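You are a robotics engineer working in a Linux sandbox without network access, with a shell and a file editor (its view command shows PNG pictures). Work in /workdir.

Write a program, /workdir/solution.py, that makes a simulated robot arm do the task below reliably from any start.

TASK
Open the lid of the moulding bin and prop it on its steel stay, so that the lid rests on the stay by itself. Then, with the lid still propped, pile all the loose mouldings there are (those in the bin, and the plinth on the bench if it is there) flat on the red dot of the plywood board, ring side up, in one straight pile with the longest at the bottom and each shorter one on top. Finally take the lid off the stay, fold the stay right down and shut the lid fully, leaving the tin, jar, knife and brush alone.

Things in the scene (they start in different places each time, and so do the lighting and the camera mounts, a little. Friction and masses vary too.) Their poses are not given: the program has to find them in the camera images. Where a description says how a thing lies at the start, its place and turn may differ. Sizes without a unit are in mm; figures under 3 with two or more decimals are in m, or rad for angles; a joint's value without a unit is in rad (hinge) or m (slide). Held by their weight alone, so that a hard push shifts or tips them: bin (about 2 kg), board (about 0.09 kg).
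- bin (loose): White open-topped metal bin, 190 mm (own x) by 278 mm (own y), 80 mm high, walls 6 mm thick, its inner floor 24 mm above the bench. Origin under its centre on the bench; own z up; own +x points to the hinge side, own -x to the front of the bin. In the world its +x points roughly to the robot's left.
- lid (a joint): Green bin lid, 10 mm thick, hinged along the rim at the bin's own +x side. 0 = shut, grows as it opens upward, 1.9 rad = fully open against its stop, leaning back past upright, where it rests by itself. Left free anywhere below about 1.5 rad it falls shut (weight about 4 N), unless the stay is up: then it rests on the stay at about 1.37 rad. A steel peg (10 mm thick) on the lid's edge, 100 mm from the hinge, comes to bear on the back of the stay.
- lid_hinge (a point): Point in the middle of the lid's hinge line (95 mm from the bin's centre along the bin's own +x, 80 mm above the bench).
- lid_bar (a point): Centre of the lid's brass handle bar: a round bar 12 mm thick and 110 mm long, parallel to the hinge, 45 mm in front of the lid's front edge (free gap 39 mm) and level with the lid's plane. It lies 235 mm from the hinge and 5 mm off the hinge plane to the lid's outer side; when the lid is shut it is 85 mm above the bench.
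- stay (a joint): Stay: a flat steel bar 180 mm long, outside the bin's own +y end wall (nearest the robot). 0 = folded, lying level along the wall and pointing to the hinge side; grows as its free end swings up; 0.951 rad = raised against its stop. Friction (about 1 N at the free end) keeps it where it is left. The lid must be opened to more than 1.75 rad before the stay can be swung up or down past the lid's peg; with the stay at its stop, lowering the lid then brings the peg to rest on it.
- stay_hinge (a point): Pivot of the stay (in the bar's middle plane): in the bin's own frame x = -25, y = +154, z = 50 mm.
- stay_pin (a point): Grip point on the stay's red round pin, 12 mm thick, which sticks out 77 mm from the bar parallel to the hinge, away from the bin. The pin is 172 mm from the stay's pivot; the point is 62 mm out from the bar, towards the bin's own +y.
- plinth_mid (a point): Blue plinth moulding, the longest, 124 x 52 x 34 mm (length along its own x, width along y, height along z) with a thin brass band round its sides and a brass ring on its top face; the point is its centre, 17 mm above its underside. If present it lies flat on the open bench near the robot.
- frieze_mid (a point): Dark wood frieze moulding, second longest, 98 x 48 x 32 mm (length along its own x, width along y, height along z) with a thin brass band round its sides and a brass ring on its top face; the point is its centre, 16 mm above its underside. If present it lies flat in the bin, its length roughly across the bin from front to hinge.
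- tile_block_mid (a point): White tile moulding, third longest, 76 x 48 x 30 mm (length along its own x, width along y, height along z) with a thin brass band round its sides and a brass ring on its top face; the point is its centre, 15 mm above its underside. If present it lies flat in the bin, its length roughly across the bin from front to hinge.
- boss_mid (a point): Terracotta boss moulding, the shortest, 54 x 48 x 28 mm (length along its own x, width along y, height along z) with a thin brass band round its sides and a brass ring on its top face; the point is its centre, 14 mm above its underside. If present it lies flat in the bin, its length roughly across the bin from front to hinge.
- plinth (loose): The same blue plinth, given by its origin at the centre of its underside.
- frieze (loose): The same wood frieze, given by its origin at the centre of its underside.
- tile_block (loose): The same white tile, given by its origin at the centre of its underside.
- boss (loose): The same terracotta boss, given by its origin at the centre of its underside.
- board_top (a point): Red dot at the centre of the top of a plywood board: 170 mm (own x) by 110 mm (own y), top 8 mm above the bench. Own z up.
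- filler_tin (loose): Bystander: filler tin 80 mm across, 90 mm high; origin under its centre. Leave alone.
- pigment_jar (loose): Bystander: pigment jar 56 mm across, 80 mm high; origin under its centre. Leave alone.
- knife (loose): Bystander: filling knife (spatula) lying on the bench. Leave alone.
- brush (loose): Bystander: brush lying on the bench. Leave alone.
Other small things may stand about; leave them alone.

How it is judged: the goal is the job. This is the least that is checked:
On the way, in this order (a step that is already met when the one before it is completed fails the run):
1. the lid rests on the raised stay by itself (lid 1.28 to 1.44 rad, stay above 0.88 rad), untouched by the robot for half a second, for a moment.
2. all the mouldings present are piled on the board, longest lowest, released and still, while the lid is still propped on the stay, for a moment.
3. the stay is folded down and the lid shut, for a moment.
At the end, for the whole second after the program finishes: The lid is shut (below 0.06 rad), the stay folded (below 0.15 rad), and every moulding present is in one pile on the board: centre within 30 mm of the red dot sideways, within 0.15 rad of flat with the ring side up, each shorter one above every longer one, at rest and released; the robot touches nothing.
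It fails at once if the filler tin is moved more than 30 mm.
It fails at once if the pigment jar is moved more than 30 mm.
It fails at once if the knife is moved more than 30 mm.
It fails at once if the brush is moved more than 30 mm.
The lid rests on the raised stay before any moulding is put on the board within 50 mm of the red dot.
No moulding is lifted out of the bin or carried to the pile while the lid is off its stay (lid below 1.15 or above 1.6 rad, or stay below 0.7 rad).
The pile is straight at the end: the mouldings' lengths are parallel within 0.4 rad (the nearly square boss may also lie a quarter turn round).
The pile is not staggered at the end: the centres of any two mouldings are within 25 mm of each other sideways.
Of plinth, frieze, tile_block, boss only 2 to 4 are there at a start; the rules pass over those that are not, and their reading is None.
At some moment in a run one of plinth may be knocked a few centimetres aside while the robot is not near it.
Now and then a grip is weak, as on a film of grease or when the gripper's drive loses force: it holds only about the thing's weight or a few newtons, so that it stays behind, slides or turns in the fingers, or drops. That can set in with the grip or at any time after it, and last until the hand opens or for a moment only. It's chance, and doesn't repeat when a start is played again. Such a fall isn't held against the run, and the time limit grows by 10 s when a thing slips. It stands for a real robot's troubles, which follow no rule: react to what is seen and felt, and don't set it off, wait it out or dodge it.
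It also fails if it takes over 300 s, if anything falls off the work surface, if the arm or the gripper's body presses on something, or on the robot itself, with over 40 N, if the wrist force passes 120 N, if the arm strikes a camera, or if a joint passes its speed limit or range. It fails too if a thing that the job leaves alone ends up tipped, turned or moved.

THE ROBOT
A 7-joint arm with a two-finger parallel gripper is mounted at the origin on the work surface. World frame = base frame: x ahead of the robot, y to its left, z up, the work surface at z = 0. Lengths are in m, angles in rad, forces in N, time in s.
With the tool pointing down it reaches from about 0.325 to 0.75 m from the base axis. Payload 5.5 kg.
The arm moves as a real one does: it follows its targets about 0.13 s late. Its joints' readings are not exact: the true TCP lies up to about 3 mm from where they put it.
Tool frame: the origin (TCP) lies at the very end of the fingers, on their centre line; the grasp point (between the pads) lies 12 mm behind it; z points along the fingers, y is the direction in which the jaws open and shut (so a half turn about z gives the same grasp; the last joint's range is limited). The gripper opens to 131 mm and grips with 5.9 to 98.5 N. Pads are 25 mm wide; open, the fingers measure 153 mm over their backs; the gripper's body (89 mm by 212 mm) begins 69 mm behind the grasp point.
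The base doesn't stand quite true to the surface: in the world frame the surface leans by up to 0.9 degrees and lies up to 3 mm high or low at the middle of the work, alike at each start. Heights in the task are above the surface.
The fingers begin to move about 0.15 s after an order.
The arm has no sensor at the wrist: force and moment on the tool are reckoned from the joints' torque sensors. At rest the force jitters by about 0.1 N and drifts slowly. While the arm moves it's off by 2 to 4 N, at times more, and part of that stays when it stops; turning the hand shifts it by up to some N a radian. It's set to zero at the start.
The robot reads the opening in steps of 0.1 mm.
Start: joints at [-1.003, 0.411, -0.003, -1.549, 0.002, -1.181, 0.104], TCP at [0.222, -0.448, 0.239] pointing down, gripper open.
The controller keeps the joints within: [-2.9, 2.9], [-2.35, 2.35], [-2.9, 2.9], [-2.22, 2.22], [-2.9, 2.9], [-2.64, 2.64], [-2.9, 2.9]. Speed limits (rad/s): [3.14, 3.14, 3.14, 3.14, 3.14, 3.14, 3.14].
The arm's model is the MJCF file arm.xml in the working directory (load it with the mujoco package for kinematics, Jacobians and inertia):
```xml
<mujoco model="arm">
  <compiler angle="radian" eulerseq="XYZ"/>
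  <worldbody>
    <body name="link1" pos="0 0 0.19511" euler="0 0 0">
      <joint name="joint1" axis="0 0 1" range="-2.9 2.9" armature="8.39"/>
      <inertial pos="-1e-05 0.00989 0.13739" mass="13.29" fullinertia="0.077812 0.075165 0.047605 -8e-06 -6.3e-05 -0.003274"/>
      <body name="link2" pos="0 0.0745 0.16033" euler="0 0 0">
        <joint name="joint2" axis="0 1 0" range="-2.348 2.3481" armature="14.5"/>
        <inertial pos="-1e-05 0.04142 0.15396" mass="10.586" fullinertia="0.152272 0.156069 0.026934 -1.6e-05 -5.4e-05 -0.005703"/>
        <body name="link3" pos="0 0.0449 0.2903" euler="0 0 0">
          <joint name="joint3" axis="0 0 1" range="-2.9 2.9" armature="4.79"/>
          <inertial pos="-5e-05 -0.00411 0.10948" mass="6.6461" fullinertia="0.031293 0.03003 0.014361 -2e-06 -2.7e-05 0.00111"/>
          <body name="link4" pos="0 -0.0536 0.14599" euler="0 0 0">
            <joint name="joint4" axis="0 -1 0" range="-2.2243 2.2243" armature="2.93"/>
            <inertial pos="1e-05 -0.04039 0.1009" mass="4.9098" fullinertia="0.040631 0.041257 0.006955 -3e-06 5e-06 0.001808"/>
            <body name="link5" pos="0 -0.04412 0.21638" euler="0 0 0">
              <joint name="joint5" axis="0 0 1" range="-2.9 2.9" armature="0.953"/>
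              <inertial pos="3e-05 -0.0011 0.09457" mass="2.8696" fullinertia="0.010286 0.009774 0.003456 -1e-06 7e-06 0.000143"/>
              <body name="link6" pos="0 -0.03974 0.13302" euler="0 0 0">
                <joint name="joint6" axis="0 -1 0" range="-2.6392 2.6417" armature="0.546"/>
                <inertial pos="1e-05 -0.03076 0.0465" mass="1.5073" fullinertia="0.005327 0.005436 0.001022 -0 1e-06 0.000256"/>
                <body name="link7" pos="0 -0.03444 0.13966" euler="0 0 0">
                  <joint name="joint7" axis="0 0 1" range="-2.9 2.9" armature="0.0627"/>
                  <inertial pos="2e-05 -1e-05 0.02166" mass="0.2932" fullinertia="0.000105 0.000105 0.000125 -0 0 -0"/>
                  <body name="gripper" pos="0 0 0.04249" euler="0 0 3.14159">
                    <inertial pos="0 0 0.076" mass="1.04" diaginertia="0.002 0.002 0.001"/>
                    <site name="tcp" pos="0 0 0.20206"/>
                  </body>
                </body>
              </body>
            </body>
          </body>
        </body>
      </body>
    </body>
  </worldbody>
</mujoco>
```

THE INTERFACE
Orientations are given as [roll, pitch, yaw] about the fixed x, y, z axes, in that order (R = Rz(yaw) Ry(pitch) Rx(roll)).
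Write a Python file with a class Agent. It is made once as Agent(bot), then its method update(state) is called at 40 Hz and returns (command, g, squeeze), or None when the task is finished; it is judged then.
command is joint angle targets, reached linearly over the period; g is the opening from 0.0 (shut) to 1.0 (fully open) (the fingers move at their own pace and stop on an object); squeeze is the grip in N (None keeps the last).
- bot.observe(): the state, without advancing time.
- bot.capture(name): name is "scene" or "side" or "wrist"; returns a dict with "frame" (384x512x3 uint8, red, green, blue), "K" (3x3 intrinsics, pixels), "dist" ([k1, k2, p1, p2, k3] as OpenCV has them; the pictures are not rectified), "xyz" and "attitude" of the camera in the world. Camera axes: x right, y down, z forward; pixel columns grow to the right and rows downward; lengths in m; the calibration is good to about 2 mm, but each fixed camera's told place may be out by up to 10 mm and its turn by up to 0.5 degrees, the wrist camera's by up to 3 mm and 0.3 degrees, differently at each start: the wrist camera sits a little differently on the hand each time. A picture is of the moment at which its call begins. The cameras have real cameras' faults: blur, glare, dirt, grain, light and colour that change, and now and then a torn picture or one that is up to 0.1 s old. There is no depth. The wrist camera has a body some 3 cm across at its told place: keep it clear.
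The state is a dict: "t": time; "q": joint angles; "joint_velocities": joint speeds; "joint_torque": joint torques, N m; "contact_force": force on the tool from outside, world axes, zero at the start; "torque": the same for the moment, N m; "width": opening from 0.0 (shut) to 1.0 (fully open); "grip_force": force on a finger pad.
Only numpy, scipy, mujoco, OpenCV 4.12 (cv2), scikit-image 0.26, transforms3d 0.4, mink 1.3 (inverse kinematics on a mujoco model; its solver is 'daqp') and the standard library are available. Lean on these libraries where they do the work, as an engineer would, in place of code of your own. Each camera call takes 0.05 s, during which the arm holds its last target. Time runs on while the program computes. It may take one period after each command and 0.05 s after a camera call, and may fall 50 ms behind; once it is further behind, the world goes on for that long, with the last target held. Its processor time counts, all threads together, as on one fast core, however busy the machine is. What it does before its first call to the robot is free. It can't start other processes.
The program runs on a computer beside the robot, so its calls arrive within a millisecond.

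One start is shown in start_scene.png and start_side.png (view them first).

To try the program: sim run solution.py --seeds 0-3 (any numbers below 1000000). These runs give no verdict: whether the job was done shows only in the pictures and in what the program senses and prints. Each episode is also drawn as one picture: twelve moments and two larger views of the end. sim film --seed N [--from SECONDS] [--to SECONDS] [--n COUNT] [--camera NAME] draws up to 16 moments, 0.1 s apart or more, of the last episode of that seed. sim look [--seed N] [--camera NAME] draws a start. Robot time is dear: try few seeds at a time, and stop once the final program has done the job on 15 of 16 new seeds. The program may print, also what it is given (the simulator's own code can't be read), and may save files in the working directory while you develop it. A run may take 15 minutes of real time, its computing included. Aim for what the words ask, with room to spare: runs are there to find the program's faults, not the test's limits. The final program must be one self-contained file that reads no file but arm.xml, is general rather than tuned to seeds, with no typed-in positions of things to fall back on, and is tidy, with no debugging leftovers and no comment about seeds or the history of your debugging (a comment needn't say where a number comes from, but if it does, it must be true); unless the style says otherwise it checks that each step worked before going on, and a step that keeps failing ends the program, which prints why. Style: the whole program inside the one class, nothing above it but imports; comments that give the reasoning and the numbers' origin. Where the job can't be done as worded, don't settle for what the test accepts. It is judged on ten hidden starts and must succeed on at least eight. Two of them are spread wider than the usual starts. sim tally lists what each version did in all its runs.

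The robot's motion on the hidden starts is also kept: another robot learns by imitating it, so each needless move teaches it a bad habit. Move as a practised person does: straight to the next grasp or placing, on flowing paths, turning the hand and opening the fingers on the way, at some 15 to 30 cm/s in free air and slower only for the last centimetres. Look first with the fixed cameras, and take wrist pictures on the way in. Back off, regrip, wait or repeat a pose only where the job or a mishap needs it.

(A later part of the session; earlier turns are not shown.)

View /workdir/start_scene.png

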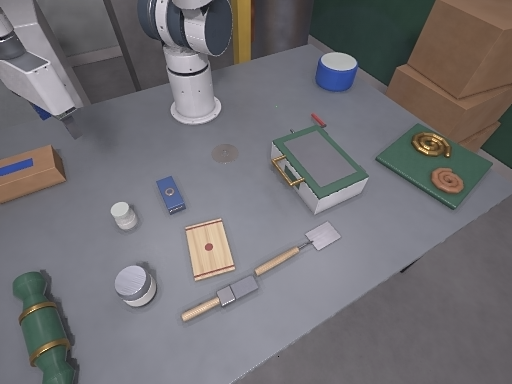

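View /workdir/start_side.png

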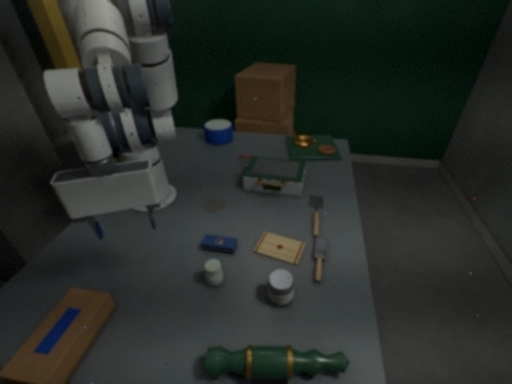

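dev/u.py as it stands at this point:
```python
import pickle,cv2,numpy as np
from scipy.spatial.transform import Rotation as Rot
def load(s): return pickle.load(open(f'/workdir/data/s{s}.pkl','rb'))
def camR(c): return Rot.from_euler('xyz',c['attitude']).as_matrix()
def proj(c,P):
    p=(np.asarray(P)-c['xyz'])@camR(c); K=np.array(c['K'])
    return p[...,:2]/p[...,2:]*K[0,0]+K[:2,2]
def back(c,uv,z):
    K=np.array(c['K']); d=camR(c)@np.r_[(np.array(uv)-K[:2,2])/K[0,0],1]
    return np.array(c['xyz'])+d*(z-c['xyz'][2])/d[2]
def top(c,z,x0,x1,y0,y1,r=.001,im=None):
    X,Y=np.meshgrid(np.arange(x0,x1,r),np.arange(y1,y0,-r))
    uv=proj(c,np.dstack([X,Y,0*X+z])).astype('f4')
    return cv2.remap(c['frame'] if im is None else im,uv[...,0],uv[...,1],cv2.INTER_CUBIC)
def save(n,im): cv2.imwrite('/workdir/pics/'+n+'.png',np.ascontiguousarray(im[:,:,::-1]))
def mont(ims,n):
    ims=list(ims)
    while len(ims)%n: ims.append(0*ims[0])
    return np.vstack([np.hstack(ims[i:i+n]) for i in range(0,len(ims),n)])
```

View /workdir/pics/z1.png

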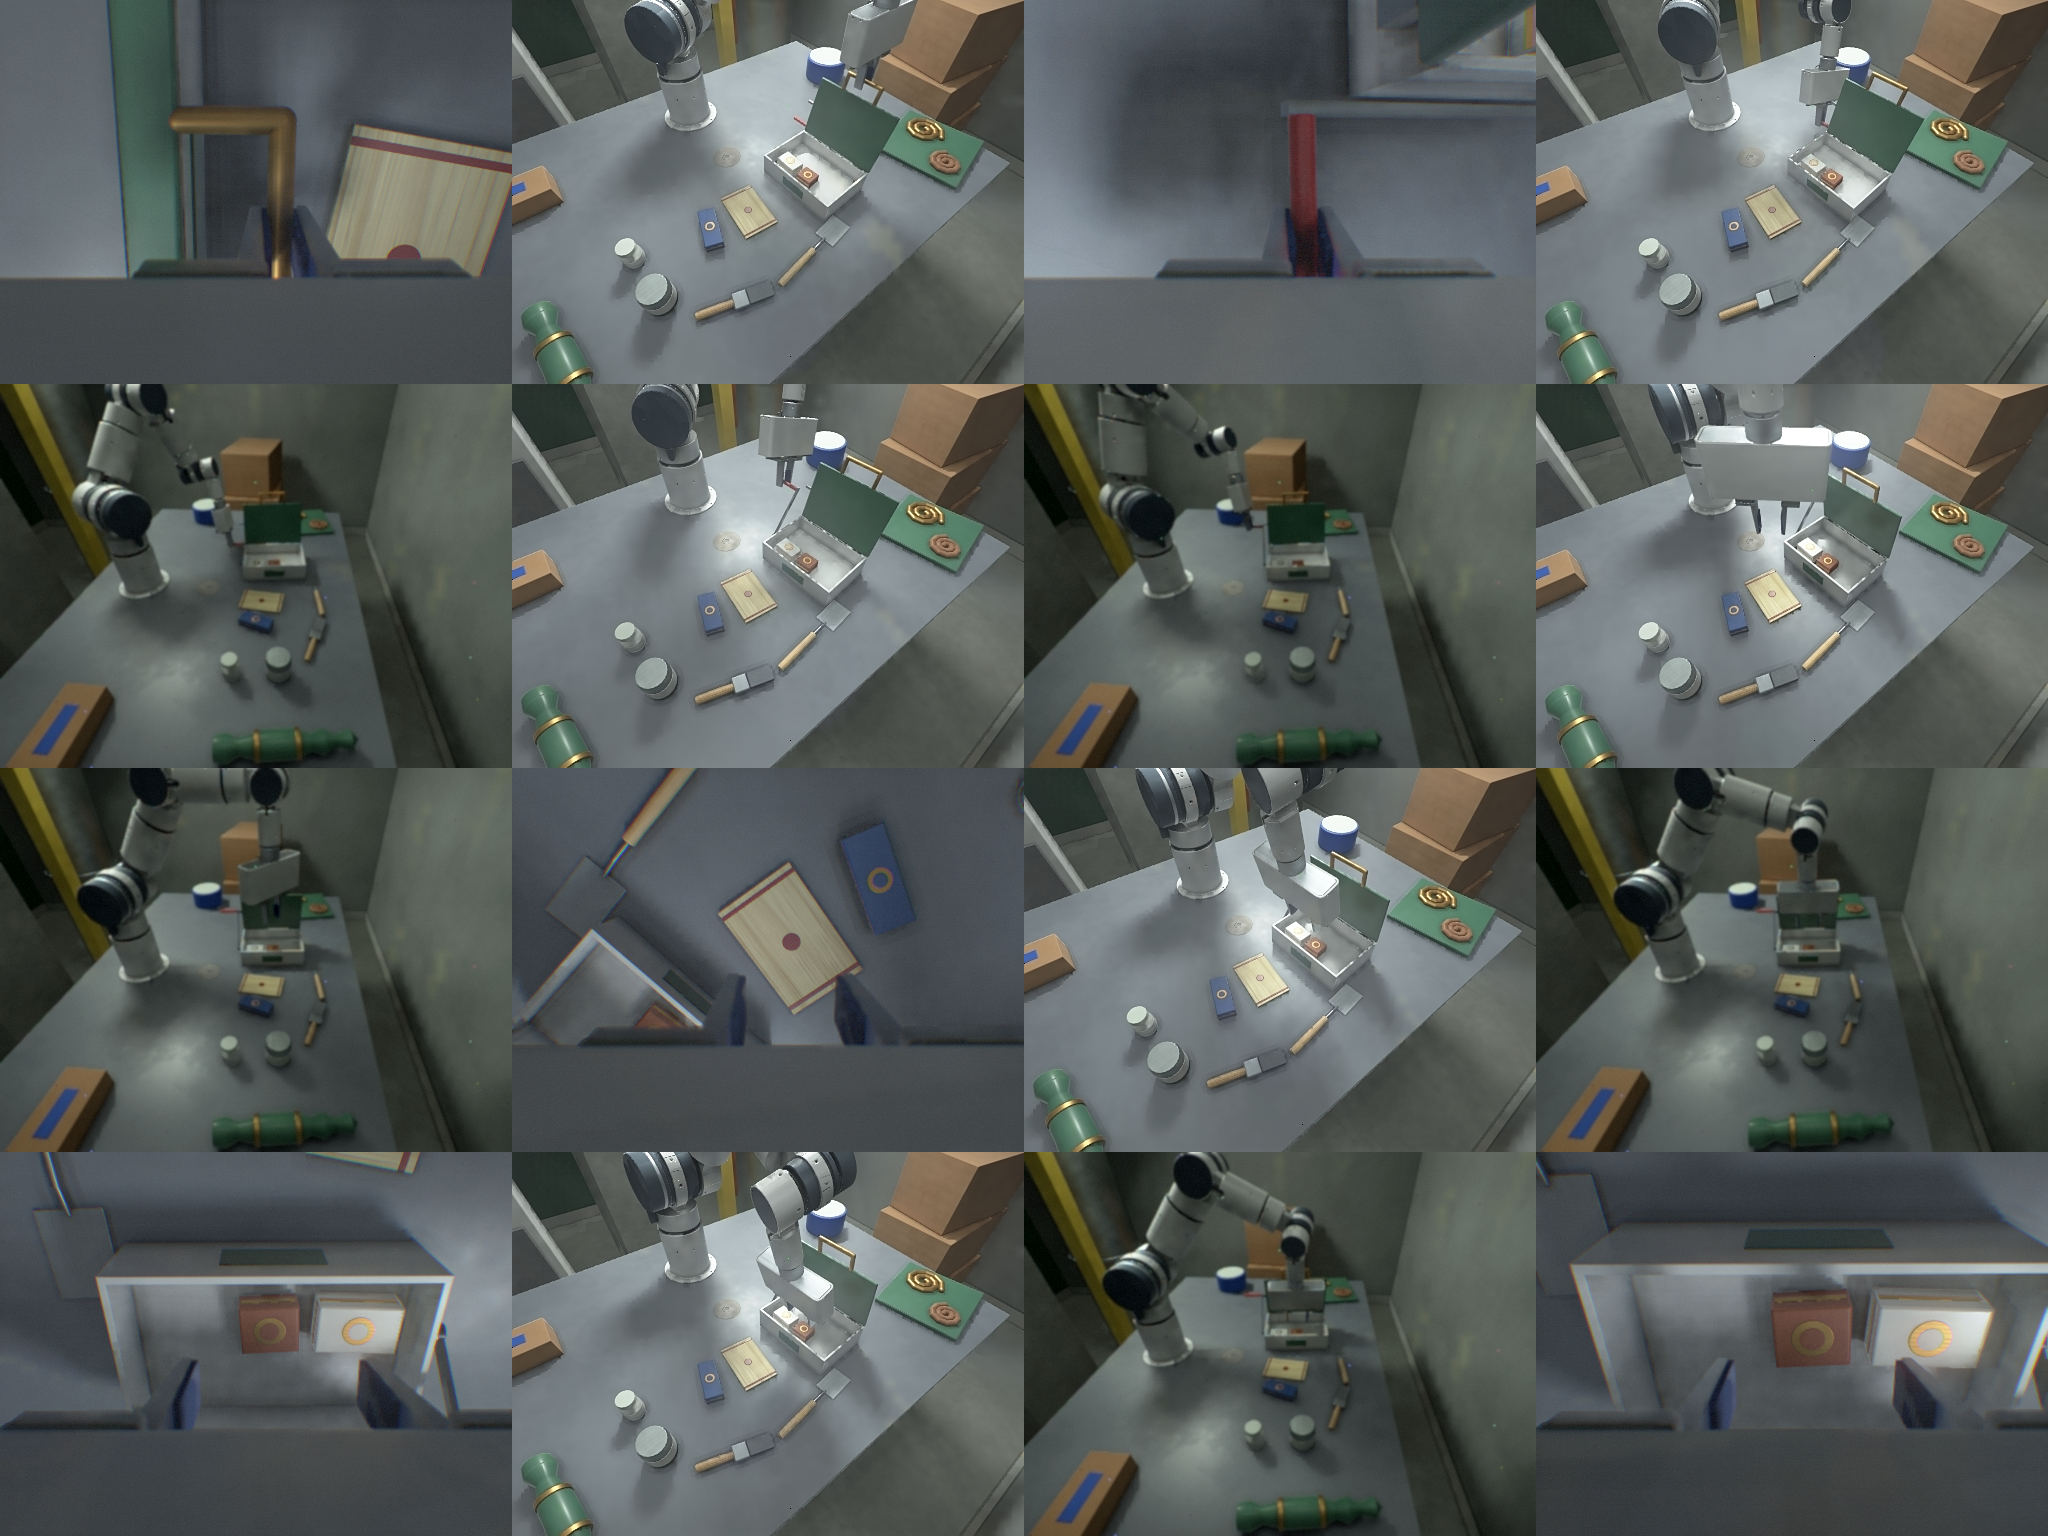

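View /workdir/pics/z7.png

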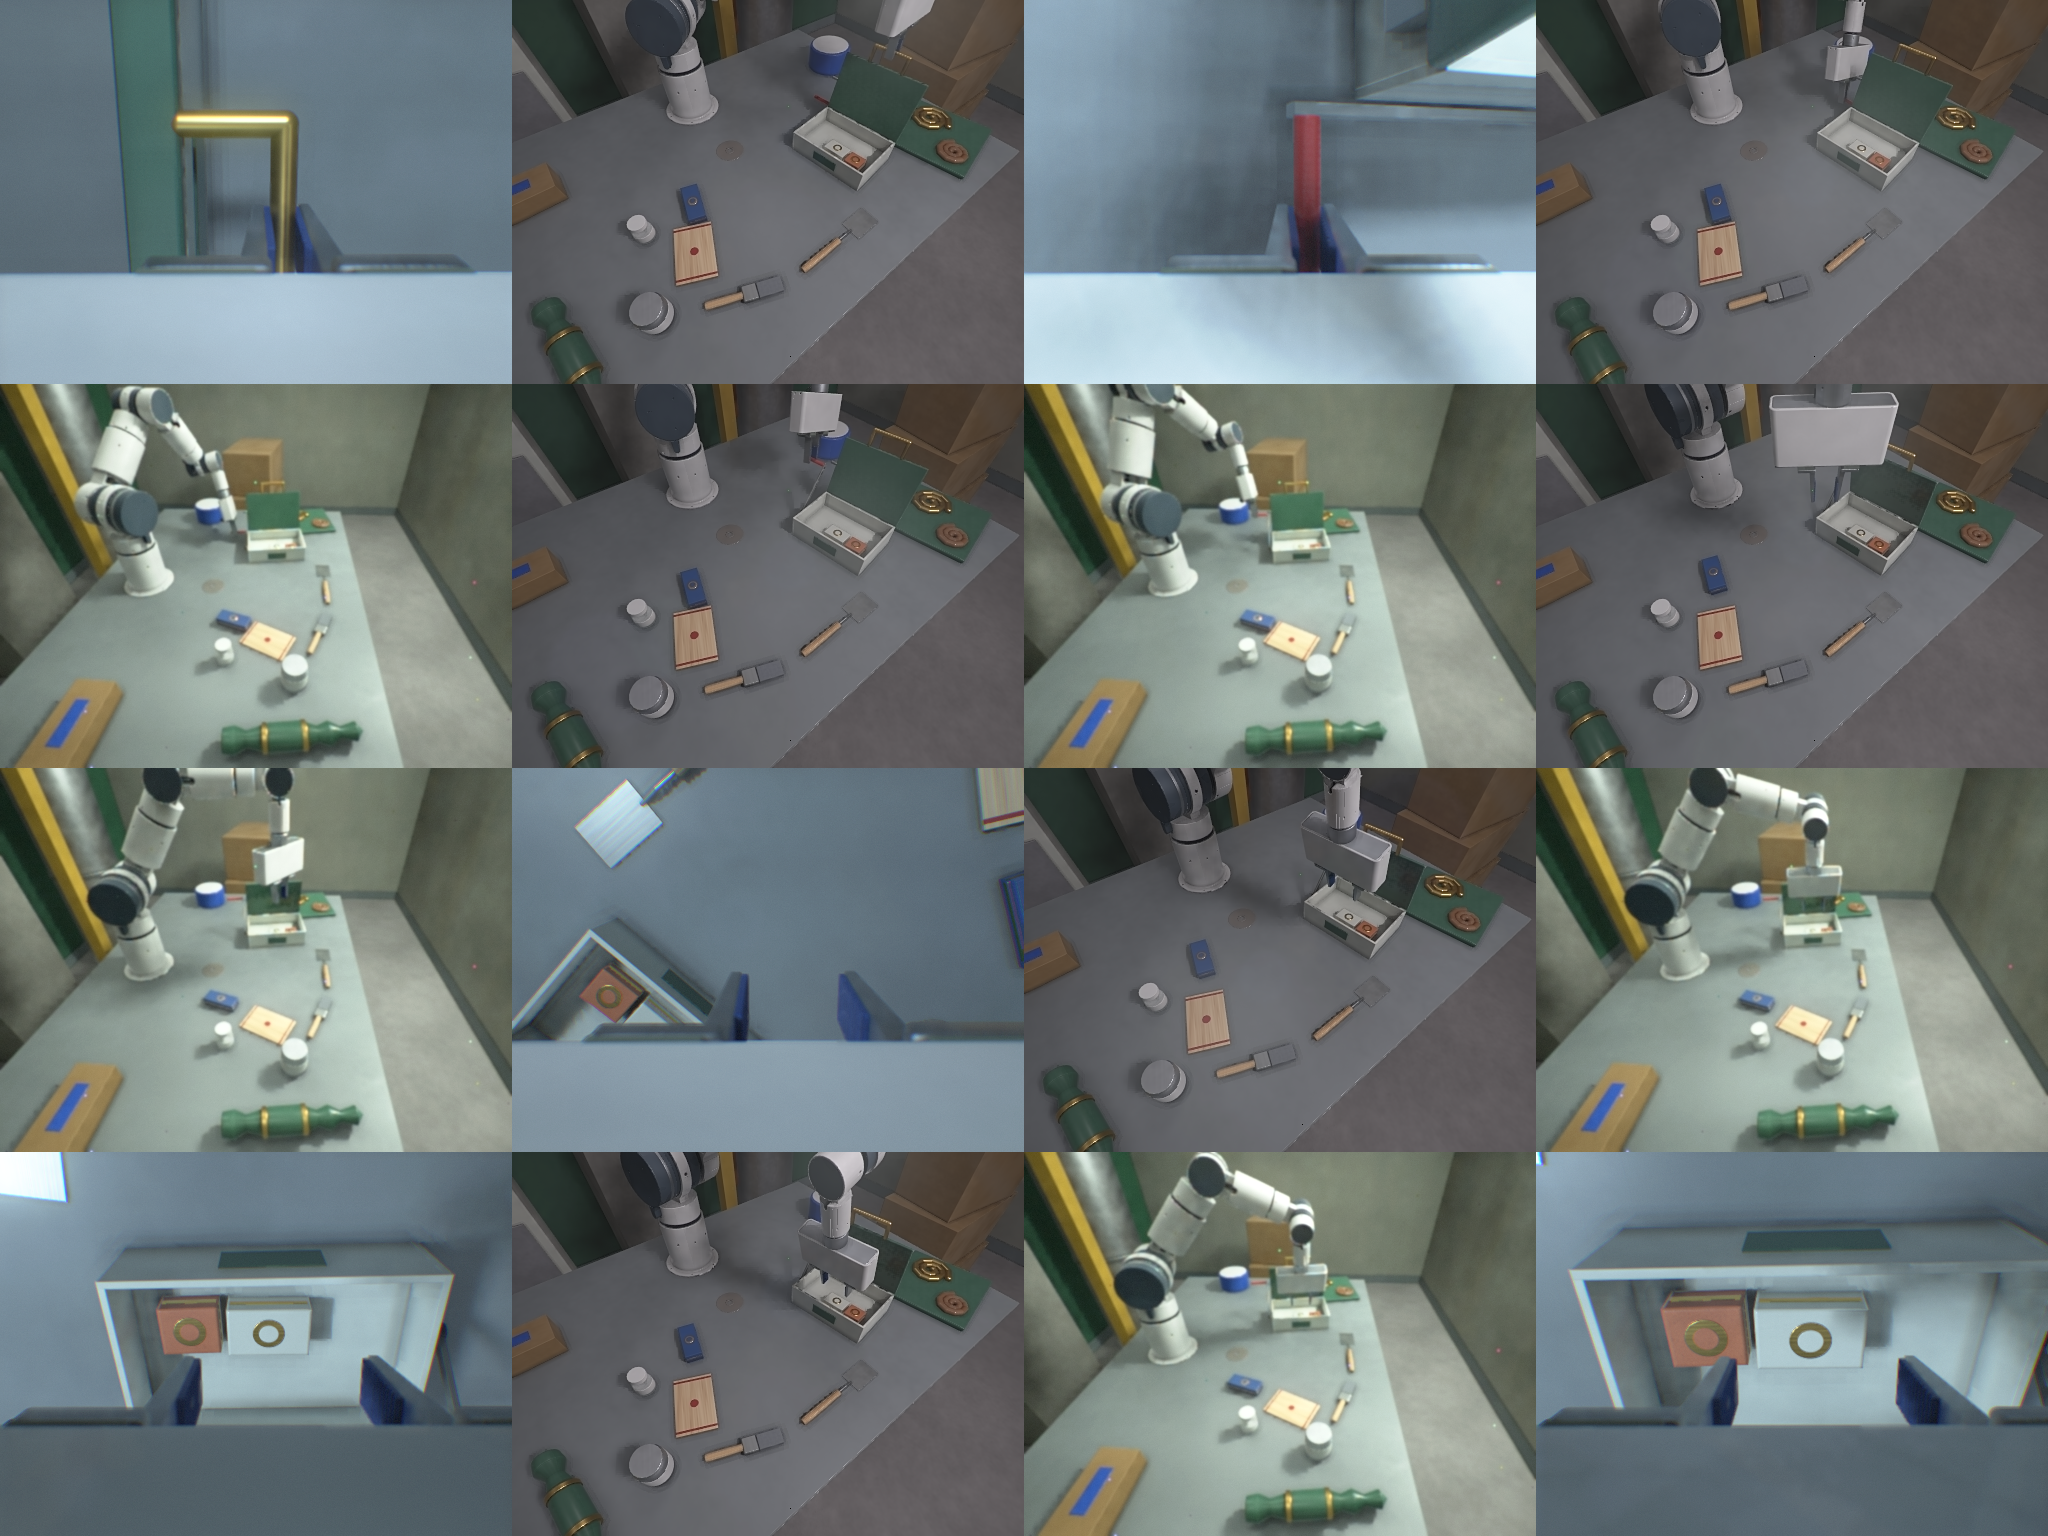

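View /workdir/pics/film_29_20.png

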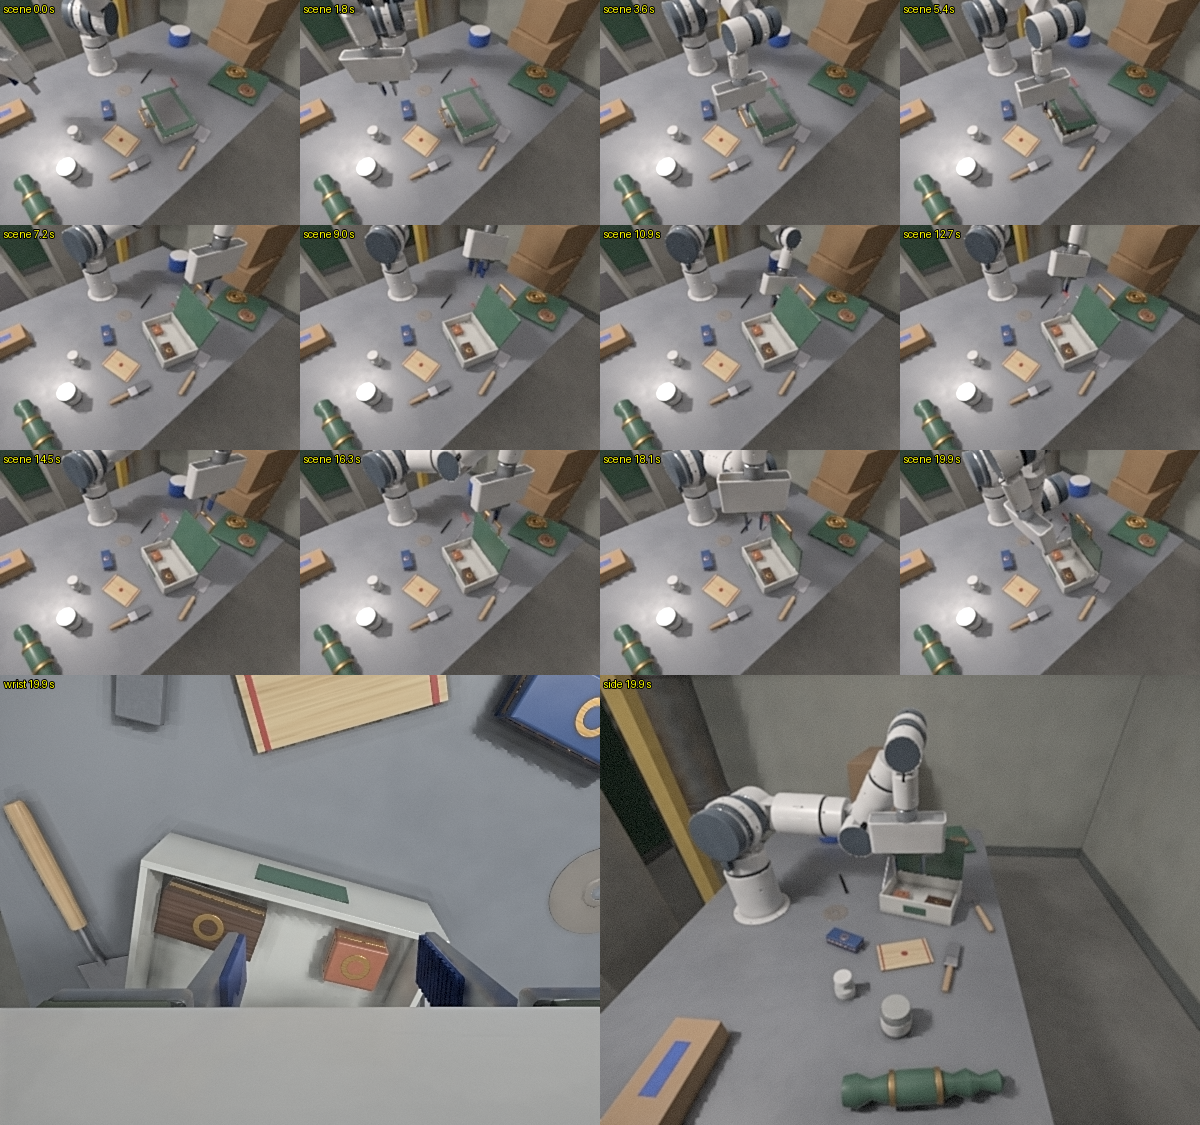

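```bash
cd /workdir/dev; cat >> u.py <<'E'
def binview(c,b,z,r=.0005,hx=.13,hy=.18):
    X,Y=np.meshgrid(np.arange(hx,-hx,-r),np.arange(hy,-hy,-r),indexing='ij')
    cs,sn=np.cos(b[2]),np.sin(b[2])
    uv=proj(c,np.dstack([b[0]+cs*X-sn*Y,b[1]+sn*X+cs*Y,0*X+z])).astype('f4')
    im=cv2.remap(c['frame'],uv[...,0],uv[...,1],cv2.INTER_CUBIC)
    return im
E
python - <<'E'
from u import *
import mujoco
ims=[]
for k in [1,7]:
    log,pics=pickle.load(open(f'../data/r_e2_{k}.pkl','rb'))
    b=[p['bin'] for p in pics if 'bin' in p][0]
    for c,z in [(pics[-4],.055),(pics[-4],.082),(pics[8],.055)]:
        im=binview(c,b,z); cv2.rectangle(im,(360-278,260-190),(360+278,260+190),(255,0,0)); cv2.line(im,(0,260),(720,260),(255,0,0)); ims.append(im)
save('z',mont(ims,3))
m=mujoco.MjModel.from_xml_path('../arm.xml'); d=mujoco.MjData(m)
ims=[]
for c in [pics[4],pics[10],pics[13],pics[14]]:
    l=min(log,key=lambda l:abs(l['t']-c['t'])); d.qpos[:]=l['q']; mujoco.mj_forward(m,d); p=d.site_xpos[0]; R=d.site_xmat[0].reshape(3,3)
    im=cv2.resize(c['frame'],None,fx=4,fy=4,interpolation=cv2.INTER_CUBIC)
    for z,col in [(-.081,(255,0,0)),(-.162,(0,255,0))]:
        P=np.array([[.0445,.106,z],[.0445,-.106,z],[-.0445,-.106,z],[-.0445,.106,z]])@R.T+p
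        cv2.polylines(im,[((proj(c,P)+.5)*4).astype('i4')],True,col)
    u=(proj(c,p-R[:,2]*.1)*4).astype(int); y0=max(0,u[1]-350); ims.append(im[y0:y0+700,u[0]-400:u[0]+400])
save('t',mont(ims,2))
E
```

View /workdir/pics/z.png

View /workdir/pics/t.png

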